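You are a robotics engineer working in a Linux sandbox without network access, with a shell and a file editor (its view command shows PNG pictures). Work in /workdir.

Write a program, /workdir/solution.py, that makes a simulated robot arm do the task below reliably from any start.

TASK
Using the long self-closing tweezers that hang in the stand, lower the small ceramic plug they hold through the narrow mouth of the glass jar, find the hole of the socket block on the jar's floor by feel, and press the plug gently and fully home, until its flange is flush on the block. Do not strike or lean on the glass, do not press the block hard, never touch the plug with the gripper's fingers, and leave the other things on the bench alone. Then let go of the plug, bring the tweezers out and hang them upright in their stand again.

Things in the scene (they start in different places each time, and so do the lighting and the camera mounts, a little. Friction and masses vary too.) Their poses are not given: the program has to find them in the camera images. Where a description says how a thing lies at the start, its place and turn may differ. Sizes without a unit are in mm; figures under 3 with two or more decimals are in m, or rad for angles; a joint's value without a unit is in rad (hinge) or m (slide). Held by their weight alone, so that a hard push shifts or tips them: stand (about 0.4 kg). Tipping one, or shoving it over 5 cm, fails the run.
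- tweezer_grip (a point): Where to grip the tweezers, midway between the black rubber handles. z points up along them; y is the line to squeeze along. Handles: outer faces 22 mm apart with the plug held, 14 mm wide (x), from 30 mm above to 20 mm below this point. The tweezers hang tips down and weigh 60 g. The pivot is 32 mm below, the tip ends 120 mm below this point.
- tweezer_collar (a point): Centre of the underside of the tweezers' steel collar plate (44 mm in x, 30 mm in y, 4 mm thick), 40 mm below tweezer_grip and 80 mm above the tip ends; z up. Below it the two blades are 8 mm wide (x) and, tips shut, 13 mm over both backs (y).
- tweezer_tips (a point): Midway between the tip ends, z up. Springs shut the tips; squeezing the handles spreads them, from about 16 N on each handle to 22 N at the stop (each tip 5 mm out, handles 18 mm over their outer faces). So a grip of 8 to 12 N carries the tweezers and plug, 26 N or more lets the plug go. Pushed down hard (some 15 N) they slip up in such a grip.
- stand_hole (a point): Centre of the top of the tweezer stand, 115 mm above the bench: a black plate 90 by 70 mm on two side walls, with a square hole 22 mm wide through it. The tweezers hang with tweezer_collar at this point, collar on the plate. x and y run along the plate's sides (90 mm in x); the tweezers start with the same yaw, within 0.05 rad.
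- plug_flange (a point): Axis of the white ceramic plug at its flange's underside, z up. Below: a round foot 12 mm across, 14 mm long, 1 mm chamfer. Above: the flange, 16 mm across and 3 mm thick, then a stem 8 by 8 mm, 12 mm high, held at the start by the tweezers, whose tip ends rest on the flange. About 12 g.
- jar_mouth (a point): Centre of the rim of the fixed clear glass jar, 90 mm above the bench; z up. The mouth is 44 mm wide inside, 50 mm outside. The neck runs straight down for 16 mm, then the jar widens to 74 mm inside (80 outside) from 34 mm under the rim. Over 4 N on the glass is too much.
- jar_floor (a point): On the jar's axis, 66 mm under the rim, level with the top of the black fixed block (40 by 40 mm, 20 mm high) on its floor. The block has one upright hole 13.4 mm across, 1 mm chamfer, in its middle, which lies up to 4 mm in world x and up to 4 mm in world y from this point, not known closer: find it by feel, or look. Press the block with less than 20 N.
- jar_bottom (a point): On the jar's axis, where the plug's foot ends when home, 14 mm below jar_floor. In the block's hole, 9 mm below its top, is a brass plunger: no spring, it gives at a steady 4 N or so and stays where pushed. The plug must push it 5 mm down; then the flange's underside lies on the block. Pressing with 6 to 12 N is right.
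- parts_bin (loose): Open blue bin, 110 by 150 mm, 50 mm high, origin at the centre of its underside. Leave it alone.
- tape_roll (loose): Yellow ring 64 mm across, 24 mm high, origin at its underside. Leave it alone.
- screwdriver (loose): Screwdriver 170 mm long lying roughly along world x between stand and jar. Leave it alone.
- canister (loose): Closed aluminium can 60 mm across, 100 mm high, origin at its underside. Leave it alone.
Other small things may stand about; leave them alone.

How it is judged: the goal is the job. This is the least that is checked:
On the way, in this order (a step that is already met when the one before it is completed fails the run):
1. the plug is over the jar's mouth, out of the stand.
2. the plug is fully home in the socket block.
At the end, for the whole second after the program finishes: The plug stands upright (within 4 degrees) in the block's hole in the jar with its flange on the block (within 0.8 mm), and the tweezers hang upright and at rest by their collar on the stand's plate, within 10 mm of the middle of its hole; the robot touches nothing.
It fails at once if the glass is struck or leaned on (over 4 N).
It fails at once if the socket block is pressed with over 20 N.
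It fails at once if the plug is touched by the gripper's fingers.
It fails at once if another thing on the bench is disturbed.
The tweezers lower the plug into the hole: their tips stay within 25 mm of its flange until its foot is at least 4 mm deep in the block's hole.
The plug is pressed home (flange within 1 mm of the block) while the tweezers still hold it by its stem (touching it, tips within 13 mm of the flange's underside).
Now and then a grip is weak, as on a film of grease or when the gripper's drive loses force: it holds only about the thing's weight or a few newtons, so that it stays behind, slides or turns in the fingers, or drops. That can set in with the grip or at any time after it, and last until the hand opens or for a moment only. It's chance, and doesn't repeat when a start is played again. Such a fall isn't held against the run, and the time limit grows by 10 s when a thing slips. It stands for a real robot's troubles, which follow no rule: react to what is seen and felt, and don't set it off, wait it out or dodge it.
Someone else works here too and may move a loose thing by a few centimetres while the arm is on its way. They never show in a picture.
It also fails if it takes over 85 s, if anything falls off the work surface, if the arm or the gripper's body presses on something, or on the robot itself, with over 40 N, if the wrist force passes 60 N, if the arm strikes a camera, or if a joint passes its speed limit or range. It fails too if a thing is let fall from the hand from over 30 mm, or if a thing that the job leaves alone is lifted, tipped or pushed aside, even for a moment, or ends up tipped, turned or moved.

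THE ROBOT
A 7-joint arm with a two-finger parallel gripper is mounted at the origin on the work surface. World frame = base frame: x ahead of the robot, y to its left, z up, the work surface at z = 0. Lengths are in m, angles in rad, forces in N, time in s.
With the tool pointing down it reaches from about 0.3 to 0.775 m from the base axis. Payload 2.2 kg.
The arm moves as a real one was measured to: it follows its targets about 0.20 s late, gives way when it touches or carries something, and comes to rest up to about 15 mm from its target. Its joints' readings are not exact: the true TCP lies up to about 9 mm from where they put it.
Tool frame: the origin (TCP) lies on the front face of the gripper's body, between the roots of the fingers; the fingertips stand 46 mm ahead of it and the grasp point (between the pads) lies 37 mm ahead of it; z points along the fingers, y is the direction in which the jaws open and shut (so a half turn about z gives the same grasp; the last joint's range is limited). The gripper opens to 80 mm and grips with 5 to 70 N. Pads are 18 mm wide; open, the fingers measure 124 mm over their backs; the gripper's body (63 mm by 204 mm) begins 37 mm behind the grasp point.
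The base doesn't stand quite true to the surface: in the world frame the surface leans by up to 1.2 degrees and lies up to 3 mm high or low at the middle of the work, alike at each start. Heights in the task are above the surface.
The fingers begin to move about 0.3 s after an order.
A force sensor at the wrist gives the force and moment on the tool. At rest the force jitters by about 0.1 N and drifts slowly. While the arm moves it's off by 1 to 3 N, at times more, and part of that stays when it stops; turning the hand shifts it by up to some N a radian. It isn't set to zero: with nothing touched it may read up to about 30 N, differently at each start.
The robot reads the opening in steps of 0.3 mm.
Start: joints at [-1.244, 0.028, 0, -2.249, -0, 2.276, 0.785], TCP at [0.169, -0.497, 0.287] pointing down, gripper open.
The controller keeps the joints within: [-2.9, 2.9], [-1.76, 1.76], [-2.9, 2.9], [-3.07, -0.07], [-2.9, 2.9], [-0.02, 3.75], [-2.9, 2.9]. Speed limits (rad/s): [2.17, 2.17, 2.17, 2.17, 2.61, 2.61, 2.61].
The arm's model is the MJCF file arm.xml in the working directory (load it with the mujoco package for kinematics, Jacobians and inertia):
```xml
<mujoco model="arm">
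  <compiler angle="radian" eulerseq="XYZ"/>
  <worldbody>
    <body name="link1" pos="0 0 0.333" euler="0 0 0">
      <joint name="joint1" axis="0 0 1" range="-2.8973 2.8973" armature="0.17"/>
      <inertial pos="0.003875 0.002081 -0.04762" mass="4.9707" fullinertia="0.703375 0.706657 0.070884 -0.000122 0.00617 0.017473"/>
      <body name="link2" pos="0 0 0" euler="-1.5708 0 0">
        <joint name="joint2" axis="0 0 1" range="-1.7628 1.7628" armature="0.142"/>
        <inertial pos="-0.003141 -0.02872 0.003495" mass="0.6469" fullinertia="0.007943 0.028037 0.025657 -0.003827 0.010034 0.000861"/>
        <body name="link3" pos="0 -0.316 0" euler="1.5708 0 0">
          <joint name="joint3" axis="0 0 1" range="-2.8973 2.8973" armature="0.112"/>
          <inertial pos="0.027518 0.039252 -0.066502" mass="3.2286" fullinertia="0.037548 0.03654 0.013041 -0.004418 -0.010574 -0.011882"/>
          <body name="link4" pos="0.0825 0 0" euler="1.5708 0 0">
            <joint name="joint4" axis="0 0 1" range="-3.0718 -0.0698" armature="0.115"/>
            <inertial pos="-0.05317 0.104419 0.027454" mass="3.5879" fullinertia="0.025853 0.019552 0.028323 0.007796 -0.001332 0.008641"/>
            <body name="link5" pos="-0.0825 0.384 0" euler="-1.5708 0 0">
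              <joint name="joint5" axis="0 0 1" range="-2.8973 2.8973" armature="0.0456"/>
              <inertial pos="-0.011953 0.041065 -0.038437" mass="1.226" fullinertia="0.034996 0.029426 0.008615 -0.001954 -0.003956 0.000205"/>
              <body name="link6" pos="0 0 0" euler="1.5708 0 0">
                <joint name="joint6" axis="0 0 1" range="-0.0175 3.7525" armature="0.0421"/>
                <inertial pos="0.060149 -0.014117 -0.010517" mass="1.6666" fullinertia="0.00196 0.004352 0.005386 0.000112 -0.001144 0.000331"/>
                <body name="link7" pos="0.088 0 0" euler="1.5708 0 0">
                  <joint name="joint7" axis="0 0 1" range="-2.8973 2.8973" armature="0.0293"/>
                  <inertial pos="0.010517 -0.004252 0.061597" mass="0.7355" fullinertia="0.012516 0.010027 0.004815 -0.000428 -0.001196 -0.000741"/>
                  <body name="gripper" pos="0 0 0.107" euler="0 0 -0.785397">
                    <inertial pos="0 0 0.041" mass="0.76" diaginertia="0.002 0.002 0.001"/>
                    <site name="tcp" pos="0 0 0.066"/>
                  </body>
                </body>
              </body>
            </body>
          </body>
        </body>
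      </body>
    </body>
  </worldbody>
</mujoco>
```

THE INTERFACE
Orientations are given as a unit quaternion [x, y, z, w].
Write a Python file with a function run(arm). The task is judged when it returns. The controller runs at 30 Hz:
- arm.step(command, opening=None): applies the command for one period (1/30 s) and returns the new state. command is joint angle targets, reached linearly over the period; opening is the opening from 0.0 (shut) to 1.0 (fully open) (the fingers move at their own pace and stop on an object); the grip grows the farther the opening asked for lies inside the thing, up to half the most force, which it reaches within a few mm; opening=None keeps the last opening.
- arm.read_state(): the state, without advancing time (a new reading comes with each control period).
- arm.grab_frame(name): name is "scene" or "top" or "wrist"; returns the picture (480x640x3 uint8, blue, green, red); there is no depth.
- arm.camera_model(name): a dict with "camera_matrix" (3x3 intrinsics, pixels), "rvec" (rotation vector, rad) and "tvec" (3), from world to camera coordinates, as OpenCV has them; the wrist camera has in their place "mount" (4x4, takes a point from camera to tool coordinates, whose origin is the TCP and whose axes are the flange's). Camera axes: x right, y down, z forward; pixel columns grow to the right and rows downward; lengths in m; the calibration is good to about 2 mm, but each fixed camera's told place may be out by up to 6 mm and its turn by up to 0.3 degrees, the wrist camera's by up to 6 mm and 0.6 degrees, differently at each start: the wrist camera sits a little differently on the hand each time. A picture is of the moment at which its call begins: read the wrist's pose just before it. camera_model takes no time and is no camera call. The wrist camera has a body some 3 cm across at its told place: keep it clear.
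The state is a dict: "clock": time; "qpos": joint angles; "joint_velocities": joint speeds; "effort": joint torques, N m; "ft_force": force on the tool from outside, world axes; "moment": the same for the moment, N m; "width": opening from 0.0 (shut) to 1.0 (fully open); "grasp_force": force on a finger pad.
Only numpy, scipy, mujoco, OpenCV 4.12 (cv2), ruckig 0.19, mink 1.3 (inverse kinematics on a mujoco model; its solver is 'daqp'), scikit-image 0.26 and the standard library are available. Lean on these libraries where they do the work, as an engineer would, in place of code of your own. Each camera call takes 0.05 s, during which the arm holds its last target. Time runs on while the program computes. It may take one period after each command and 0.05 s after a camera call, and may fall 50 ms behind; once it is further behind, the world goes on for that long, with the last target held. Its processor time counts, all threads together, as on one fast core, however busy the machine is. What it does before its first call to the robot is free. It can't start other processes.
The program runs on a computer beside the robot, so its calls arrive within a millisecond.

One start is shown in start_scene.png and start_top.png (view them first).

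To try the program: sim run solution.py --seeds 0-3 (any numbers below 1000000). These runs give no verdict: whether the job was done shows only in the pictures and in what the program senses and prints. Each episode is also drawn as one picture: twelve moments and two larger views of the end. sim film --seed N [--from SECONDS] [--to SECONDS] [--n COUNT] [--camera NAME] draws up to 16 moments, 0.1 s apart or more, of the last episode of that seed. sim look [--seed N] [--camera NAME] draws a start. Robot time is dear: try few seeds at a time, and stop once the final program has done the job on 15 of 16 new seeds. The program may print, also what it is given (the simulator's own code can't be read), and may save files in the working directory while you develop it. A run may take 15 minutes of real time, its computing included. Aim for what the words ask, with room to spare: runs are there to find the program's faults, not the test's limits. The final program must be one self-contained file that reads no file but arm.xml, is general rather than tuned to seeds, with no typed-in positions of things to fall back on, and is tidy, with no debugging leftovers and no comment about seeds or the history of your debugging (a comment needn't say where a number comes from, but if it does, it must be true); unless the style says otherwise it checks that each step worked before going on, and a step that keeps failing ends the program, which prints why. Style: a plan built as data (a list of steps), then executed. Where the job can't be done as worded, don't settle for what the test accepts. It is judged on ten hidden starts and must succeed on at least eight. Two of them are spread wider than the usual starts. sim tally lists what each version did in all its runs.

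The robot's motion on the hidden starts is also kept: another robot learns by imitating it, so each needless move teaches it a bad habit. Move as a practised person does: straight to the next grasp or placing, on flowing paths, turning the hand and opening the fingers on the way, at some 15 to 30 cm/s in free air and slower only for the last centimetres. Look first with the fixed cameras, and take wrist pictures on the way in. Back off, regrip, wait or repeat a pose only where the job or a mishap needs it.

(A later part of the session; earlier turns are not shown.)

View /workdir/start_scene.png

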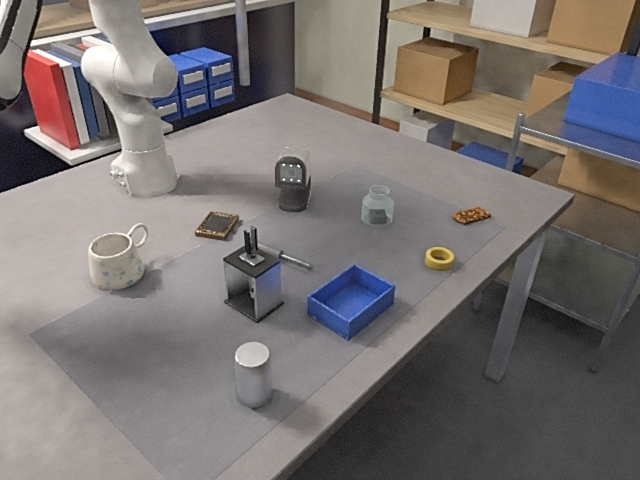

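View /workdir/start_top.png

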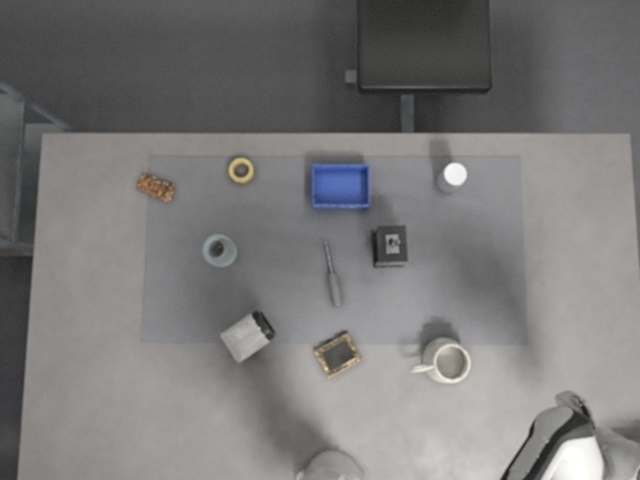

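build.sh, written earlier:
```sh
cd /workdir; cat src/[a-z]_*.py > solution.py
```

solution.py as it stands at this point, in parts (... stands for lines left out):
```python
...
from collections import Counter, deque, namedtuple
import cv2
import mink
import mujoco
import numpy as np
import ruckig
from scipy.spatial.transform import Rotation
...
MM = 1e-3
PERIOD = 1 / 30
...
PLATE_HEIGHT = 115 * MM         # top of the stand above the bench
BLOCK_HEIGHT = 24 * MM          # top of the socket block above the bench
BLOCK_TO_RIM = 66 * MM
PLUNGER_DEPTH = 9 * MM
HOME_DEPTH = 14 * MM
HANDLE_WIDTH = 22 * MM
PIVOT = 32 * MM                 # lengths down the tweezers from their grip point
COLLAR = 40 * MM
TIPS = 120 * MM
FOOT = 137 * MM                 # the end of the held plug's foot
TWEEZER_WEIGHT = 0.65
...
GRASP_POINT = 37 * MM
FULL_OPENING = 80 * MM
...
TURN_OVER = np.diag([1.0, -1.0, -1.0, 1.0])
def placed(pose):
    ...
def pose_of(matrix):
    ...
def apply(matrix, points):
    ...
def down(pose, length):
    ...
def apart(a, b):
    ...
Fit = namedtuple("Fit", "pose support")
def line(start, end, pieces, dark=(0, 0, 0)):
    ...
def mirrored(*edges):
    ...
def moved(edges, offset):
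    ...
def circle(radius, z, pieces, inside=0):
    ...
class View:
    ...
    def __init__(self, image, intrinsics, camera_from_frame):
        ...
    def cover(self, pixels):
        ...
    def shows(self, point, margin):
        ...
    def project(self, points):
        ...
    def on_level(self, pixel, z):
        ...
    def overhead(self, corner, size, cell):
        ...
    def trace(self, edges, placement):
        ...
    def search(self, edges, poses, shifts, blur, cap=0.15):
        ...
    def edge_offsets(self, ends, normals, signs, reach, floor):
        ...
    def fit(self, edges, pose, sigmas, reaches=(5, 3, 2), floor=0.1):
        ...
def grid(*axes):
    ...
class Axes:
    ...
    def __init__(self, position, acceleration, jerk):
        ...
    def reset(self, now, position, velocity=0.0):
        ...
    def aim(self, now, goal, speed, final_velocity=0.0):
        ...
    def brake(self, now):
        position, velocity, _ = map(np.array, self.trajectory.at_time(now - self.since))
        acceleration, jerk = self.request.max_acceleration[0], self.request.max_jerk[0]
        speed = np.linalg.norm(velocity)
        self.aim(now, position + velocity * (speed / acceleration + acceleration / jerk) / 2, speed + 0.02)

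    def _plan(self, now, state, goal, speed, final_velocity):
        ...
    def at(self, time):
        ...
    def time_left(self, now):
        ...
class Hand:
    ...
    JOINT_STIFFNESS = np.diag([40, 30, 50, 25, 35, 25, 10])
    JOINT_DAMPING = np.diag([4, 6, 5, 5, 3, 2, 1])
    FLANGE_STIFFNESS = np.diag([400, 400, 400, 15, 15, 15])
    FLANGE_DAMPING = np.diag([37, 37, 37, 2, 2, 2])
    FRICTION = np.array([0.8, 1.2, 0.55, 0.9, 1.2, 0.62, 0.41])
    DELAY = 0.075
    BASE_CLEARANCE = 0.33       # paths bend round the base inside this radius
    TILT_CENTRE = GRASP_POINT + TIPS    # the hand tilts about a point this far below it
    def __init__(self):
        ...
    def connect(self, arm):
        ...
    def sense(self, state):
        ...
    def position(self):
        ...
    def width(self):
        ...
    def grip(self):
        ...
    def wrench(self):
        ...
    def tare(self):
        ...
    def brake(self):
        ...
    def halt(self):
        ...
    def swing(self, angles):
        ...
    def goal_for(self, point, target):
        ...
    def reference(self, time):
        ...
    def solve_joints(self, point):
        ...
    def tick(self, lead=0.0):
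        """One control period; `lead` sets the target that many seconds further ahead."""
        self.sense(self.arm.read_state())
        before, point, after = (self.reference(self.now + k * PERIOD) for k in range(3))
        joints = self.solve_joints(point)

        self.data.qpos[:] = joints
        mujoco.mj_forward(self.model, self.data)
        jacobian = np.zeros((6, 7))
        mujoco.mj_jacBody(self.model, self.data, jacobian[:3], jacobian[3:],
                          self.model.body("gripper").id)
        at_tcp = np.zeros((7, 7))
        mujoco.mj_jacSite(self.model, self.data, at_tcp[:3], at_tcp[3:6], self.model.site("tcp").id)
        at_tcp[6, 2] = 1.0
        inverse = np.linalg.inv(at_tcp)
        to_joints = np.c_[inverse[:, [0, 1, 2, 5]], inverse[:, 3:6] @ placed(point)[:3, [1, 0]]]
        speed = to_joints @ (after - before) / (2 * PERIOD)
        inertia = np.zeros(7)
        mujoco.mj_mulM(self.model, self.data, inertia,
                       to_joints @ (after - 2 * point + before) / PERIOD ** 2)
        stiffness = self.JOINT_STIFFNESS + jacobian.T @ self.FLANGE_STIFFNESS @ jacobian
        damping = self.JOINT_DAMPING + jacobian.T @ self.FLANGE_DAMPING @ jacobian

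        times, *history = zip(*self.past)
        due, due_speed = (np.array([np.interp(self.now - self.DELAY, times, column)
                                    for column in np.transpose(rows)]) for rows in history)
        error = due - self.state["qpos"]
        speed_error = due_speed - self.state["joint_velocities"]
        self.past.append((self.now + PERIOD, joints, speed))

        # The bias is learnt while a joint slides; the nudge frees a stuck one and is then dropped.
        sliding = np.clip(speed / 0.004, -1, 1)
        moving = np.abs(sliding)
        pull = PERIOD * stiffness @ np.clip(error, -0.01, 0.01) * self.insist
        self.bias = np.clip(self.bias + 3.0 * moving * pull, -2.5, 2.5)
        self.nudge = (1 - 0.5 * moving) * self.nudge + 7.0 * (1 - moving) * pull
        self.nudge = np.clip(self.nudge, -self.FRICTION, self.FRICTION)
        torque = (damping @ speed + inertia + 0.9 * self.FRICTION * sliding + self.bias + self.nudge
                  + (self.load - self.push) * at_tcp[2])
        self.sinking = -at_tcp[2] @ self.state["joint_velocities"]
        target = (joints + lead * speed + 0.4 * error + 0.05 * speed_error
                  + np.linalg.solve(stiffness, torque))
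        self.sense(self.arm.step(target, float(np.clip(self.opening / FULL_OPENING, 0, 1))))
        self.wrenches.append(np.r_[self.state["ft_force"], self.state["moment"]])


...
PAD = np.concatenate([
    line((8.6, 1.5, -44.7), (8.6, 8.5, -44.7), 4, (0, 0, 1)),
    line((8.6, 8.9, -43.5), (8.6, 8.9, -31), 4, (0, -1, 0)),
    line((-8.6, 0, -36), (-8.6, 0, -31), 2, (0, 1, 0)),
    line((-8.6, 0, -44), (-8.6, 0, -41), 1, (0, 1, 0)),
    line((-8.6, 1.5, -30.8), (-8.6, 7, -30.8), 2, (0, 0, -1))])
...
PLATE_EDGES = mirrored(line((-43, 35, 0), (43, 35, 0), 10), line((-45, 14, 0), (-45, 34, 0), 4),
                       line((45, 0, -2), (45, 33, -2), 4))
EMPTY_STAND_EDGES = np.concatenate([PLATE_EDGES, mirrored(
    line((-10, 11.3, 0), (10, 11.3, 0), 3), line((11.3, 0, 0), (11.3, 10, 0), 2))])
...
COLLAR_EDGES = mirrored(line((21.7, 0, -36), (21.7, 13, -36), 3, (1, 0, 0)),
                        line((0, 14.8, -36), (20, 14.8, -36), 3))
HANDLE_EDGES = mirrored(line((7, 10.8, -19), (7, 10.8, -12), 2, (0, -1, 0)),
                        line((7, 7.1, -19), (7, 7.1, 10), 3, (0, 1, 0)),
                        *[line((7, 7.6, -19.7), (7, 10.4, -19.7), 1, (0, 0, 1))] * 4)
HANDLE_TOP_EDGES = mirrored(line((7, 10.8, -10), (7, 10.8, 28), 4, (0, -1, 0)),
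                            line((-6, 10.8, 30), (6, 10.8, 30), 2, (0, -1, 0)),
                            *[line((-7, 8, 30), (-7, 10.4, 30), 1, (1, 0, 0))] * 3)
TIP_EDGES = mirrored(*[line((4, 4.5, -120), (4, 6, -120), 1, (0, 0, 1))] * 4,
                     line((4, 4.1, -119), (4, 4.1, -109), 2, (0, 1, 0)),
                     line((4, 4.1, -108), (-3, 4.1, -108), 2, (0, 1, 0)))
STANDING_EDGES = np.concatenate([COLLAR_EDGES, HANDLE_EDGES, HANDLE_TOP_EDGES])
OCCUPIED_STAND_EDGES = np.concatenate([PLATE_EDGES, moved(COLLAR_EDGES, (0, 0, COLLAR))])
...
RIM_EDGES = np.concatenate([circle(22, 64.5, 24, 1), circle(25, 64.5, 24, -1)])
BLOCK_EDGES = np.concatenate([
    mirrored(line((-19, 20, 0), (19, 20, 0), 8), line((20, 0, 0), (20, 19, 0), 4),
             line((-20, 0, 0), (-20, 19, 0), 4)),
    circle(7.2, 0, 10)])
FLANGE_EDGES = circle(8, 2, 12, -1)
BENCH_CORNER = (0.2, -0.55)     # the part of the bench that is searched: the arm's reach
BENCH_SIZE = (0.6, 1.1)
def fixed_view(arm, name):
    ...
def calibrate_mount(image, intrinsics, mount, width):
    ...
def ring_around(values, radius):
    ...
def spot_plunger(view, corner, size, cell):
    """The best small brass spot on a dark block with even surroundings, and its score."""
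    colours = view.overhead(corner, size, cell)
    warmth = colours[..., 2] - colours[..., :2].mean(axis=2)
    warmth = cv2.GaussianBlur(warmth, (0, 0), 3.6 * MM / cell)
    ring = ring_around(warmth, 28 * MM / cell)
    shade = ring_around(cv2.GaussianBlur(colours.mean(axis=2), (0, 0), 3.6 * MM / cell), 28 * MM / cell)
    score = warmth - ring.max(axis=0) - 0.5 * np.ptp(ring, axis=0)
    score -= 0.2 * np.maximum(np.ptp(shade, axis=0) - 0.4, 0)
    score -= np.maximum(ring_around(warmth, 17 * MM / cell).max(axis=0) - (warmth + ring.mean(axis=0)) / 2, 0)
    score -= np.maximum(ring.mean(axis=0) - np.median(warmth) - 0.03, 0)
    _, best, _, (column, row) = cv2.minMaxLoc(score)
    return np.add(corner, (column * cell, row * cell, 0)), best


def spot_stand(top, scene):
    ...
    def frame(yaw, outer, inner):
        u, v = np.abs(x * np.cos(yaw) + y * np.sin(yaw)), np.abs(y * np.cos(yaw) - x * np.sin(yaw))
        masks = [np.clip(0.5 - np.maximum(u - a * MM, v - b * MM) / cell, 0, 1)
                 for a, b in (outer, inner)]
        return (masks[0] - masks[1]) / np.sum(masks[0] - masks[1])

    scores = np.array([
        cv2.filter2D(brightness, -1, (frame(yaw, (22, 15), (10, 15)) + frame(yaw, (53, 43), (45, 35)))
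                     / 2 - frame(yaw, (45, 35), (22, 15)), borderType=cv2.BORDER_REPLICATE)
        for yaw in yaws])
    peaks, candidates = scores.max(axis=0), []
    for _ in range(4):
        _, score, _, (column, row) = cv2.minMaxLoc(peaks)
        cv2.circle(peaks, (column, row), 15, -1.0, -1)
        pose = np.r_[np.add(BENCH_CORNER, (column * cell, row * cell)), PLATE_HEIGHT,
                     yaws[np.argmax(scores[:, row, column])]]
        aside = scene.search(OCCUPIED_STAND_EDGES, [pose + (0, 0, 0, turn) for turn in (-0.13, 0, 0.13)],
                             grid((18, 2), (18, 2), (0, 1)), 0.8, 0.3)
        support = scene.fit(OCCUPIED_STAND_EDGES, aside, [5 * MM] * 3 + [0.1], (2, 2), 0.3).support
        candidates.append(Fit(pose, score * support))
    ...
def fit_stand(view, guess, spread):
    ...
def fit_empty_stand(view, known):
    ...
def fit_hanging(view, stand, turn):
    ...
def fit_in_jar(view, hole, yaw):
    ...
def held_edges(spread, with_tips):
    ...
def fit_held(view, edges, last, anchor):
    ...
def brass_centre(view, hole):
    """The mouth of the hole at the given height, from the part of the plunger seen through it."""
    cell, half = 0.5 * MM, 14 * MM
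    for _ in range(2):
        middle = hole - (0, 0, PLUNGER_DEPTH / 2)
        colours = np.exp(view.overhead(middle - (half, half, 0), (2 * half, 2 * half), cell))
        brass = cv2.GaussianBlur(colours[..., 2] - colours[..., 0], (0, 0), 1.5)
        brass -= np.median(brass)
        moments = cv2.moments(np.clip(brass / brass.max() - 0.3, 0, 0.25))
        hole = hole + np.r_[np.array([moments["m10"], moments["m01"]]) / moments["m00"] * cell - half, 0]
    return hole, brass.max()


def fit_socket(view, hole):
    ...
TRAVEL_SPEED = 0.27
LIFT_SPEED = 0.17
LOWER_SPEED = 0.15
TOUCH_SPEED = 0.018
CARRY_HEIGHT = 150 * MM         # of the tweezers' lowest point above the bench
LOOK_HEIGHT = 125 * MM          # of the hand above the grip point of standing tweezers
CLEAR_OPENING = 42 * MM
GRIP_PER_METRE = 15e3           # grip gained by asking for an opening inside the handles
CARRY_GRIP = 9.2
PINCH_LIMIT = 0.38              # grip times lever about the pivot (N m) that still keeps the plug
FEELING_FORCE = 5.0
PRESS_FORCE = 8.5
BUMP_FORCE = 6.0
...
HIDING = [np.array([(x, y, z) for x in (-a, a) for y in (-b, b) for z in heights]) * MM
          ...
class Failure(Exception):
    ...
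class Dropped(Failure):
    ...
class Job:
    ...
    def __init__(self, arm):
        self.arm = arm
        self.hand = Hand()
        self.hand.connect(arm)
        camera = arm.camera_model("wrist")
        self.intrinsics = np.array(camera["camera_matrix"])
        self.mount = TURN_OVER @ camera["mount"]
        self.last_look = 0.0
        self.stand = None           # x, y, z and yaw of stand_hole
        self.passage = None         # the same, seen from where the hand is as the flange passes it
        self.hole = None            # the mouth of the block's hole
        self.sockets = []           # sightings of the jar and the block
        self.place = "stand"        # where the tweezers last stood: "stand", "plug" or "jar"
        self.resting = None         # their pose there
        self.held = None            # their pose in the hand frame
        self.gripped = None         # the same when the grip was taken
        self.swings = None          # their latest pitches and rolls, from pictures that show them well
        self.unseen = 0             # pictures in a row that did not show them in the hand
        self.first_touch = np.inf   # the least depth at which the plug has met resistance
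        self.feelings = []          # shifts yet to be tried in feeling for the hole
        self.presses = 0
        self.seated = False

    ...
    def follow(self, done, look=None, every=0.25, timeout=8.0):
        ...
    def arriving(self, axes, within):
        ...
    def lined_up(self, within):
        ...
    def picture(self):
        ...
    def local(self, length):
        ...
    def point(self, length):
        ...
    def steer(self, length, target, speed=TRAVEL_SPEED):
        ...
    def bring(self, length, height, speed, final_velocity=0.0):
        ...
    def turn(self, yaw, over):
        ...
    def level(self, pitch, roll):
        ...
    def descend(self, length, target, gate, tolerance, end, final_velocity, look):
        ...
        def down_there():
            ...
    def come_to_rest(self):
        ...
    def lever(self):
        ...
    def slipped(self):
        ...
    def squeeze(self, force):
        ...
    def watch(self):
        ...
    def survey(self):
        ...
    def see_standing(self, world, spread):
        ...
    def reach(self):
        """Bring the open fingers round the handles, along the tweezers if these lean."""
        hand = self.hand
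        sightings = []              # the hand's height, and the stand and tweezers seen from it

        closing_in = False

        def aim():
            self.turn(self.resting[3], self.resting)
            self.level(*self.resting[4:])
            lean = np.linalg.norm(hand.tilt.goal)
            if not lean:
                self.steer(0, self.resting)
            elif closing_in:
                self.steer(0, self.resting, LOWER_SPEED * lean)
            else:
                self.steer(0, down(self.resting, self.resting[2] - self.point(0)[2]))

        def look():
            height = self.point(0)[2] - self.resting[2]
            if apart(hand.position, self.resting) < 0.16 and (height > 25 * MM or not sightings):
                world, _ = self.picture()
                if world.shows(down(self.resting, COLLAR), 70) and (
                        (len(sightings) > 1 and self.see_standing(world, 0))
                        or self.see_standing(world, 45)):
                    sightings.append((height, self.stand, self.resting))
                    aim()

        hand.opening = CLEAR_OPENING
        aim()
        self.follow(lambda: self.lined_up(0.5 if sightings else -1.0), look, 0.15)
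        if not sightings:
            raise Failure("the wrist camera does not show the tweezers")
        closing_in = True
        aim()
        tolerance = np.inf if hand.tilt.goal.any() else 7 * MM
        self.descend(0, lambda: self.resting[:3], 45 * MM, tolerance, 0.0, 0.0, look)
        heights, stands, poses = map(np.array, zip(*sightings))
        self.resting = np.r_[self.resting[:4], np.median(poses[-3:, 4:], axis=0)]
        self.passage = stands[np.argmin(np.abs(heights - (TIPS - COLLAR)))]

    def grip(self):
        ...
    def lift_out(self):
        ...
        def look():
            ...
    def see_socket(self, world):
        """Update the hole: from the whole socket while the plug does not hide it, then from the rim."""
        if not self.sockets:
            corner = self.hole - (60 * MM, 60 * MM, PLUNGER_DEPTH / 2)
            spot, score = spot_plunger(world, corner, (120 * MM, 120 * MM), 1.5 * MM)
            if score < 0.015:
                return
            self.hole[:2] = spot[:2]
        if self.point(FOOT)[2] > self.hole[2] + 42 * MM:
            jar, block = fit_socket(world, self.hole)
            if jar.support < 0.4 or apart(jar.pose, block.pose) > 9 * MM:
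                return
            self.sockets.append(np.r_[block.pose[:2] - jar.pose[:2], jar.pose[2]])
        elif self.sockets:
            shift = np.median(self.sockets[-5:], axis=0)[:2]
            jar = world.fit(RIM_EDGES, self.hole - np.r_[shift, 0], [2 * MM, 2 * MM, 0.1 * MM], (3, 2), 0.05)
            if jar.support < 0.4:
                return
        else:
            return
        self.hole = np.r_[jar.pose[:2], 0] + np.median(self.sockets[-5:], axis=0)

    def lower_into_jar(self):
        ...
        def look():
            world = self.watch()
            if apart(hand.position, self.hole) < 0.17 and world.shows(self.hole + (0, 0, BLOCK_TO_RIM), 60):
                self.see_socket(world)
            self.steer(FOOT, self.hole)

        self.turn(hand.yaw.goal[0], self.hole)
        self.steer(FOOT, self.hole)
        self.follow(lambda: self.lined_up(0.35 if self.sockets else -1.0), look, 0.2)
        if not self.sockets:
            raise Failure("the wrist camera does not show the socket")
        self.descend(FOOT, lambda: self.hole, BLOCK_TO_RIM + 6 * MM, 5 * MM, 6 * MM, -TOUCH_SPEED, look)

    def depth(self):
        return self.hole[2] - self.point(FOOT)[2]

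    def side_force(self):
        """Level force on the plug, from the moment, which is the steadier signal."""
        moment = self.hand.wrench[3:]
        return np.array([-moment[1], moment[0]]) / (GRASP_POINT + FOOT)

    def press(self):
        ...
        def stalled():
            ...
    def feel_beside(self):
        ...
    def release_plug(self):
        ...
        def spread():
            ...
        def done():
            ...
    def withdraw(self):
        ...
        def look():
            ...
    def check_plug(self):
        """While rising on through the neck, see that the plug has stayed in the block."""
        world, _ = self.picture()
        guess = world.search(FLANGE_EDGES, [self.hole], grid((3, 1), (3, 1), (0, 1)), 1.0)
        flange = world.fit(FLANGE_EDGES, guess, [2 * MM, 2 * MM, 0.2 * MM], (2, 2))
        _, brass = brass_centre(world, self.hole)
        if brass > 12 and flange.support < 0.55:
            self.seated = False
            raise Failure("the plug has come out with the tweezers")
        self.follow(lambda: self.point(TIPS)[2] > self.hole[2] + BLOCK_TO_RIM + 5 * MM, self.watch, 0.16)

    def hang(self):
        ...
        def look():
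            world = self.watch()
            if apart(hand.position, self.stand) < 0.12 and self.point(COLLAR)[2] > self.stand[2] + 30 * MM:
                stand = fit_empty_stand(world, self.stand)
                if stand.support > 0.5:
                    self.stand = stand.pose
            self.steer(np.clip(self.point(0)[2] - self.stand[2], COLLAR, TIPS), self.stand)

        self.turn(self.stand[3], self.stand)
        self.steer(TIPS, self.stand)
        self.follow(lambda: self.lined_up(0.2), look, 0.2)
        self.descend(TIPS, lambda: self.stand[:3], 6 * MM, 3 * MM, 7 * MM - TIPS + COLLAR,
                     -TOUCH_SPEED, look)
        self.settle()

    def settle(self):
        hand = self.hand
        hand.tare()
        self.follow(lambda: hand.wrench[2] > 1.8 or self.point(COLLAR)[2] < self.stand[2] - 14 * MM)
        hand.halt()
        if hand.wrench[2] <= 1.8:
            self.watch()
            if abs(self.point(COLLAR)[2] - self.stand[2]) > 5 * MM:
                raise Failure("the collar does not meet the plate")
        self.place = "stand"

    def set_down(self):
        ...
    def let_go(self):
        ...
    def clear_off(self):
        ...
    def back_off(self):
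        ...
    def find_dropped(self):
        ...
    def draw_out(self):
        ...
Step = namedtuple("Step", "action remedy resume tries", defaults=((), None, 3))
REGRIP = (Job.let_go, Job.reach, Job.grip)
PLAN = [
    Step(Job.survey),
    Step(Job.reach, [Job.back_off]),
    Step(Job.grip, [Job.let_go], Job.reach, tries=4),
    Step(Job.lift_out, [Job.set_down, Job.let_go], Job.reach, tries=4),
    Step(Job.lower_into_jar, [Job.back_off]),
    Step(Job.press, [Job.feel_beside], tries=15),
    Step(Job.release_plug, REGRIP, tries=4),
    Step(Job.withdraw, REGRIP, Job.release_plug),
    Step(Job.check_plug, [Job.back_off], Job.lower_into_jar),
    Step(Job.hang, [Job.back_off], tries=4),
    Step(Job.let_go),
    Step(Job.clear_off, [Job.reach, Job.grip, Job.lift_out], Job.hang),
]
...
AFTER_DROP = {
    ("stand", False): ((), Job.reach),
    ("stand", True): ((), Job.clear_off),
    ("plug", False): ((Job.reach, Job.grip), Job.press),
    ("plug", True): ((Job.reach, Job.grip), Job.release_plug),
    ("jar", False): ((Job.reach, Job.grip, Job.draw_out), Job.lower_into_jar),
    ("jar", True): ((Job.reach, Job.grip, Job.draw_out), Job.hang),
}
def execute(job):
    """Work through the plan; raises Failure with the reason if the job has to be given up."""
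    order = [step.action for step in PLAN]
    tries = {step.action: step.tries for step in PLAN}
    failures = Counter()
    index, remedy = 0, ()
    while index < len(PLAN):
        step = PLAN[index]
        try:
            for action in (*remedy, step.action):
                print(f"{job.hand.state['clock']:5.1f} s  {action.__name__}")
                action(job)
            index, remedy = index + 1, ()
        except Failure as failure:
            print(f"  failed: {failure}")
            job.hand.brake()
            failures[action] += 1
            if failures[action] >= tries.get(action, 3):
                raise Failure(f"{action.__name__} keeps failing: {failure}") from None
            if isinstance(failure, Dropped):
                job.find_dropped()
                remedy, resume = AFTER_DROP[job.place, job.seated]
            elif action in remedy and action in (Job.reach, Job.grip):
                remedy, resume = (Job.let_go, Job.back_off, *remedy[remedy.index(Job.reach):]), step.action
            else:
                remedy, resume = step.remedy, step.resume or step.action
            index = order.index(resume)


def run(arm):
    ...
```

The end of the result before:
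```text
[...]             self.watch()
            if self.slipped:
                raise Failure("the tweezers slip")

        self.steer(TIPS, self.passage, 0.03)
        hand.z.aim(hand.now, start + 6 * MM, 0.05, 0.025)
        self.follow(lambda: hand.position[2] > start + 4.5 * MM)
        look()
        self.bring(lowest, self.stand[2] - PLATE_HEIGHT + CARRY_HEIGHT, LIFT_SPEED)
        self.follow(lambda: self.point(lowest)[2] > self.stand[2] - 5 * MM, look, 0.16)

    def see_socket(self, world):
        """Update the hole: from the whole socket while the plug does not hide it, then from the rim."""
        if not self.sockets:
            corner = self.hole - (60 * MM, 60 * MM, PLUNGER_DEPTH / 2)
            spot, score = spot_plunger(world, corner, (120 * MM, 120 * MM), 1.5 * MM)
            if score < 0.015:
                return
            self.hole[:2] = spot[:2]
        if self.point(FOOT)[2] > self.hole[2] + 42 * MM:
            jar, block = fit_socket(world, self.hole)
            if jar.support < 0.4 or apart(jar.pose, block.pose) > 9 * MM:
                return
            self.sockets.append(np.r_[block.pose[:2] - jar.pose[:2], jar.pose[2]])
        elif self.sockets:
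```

```bash
cd /workdir; python - <<'E'
def edit(fn,pairs):
    s=open(fn).read()
    for a,b in pairs:
        assert a in s,a
        s=s.replace(a,b)
    open(fn,'w').write(s)
edit('src/c_motion.py',[("        self.aim(now, position + velocity * (speed / acceleration + acceleration / jerk) / 2, speed + 0.02)\n","        duration = speed / acceleration + acceleration / jerk\n        self.aim(now, position + velocity * duration / 2, speed + 0.02)\n"),
("        at_tcp[6, 2] = 1.0\n","        at_tcp[6, 2] = 1.0      # the third joint stays put\n")])
edit('src/d_things.py',[("    score -= np.maximum(ring_around(warmth, 17 * MM / cell).max(axis=0) - (warmth + ring.mean(axis=0)) / 2, 0)\n","    close_by = ring_around(warmth, 17 * MM / cell).max(axis=0)\n    score -= np.maximum(close_by - (warmth + ring.mean(axis=0)) / 2, 0)\n"),
('"""The best small brass spot on a dark block with even surroundings, and its score."""','"""The best small brass-coloured spot with even surroundings, and its score."""'),
("        support = scene.fit(OCCUPIED_STAND_EDGES, aside, [5 * MM] * 3 + [0.1], (2, 2), 0.3).support\n","        support = scene.fit(OCCUPIED_STAND_EDGES, aside, [5 * MM] * 3 + [0.1], (2, 2), 0.3).support\n"),
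('"""The mouth of the hole at the given height, from the part of the plunger seen through it."""','"""The hole\'s mouth, from the part of the plunger seen through it, and how brassy that is."""')])
edit('src/e_job.py',[("seen from it\n\n        closing_in","seen from it\n        closing_in"),("# shifts yet","# spots yet"),("the plug has come out with the tweezers","the plug is not in the block"),
("            if apart(hand.position, self.hole) < 0.17 and world.shows(self.hole + (0, 0, BLOCK_TO_RIM), 60):\n","            mouth = self.hole + (0, 0, BLOCK_TO_RIM)\n            if apart(hand.position, mouth) < 0.17 and world.shows(mouth, 60):\n"),
("            jar = world.fit(RIM_EDGES, self.hole - np.r_[shift, 0], [2 * MM, 2 * MM, 0.1 * MM], (3, 2), 0.05)\n","            axis = self.hole - np.r_[shift, 0]\n            jar = world.fit(RIM_EDGES, axis, [2 * MM, 2 * MM, 0.1 * MM], (3, 2), 0.05)\n"),
("            if apart(hand.position, self.stand) < 0.12 and self.point(COLLAR)[2] > self.stand[2] + 30 * MM:\n","            in_view = self.point(COLLAR)[2] > self.stand[2] + 30 * MM\n            if in_view and apart(hand.position, self.stand) < 0.12:\n"),
("                remedy, resume = (Job.let_go, Job.back_off, *remedy[remedy.index(Job.reach):]), step.action\n","                remedy = (Job.let_go, Job.back_off, *remedy[remedy.index(Job.reach):])\n                resume = step.action\n"),
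("    def settle(self):\n","    def settle(self):\n        \"\"\"Go on down slowly until the plate is felt.\"\"\"\n"),
("    def depth(self):\n","    def depth(self):\n        \"\"\"Of the plug's foot below the top of the block.\"\"\"\n")])
E
sh dev/build.sh; grep -n -i -E "seed|debug|todo" solution.py; sim run solution.py --seeds 2000-2007 | grep -v -E "^ +[0-9.]+ s  |printed"
```

```text
seed 2000: ran (19.27 s, 0.07 s of it while the program computed)
  peaks (forces smoothed over 0.04 s; joint_speed as a share of its limit): {'wrist_N': 8.86, 'joint_speed': 0.43}
      home: 16.0 mm deep, 5.3 mm after first touch, 9.0 N
      hanging 2.4 mm from the middle, leaning 1.1 degrees
    Done: the plug is home and the tweezers hang in their stand.
seed 2001: ran (24.57 s, 0.05 s of it while the program computed)
  peaks (forces smoothed over 0.04 s; joint_speed as a share of its limit): {'wrist_N': 9.94, 'joint_speed': 0.33}
      failed: the plug stopped -0.3 mm deep
      failed: the plug stopped -0.7 mm deep
      failed: the plug stopped -0.5 mm deep
      home: 14.6 mm deep, 15.4 mm after first touch, 9.8 N
      hanging 1.2 mm from the middle, leaning 0.4 degrees
    Done: the plug is home and the tweezers hang in their stand.
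seed 2002: ran (17.82 s, 0.07 s of it while the program computed)
  peaks (forces smoothed over 0.04 s; joint_speed as a share of its limit): {'wrist_N': 8.34, 'joint_speed': 0.33}
      home: 11.5 mm deep, 5.4 mm after first touch, 8.5 N
      hanging 1.7 mm from the middle, leaning 0.6 degrees
    Done: the plug is home and the tweezers hang in their stand.
seed 2003: ran (18.99 s, 0.09 s of it while the program computed)
  peaks (forces smoothed over 0.04 s; joint_speed as a share of its limit): {'wrist_N': 10.54, 'joint_speed': 0.31}
      failed: the tweezers slip
      home: 12.4 mm deep, 6.6 mm after first touch, 11.0 N
      hanging 1.3 mm from the middle, leaning 0.5 degrees
    Done: the plug is home and the tweezers hang in their stand.
seed 2004: ran (15.92 s, 0.06 s of it while the program computed)
  peaks (forces smoothed over 0.04 s; joint_speed as a share of its limit): {'wrist_N': 8.51, 'joint_speed': 0.29}
      home: 11.4 mm deep, 5.6 mm after first touch, 9.6 N
      hanging 0.4 mm from the middle, leaning 0.0 degrees
    Done: the plug is home and the tweezers hang in their stand.
seed 2005: ran (15.92 s, 0.07 s of it while the program computed)
  peaks (forces smoothed over 0.04 s; joint_speed as a share of its limit): {'wrist_N': 8.7, 'joint_speed': 0.25}
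      home: 12.2 mm deep, 5.2 mm after first touch, 9.4 N
      hanging 2.4 mm from the middle, leaning 0.5 degrees
    Done: the plug is home and the tweezers hang in their stand.
seed 2006: ran (18.65 s, 0.07 s of it while the program computed)
  peaks (forces smoothed over 0.04 s; joint_speed as a share of its limit): {'wrist_N': 8.62, 'joint_speed': 0.43}
      home: 13.4 mm deep, 5.5 mm after first touch, 9.3 N
      hanging 2.0 mm from the middle, leaning 0.7 degrees
    Done: the plug is home and the tweezers hang in their stand.
seed 2007: ran (19.81 s, 0.07 s of it while the program computed)
  peaks (forces smoothed over 0.04 s; joint_speed as a share of its limit): {'wrist_N': 9.9, 'joint_speed': 0.4}
      home: 12.4 mm deep, 14.1 mm after first touch, 10.1 N
      hanging 0.5 mm from the middle, leaning 0.6 degrees
    Done: the plug is home and the tweezers hang in their stand.
seed 2000 drawn, picture: /workdir/pics/film_53_2000.png
seed 2001 drawn, picture: /workdir/pics/film_53_2001.png
seed 2002 drawn, picture: /workdir/pics/film_53_2002.png
seed 2003 drawn, picture: /workdir/pics/film_53_2003.png
seed 2004 drawn, picture: /workdir/pics/film_53_2004.png
seed 2005 drawn, picture: /workdir/pics/film_53_2005.png
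seed 2006 drawn, picture: /workdir/pics/film_53_2006.png
seed 2007 drawn, picture: /workdir/pics/film_53_2007.png
8 run
```

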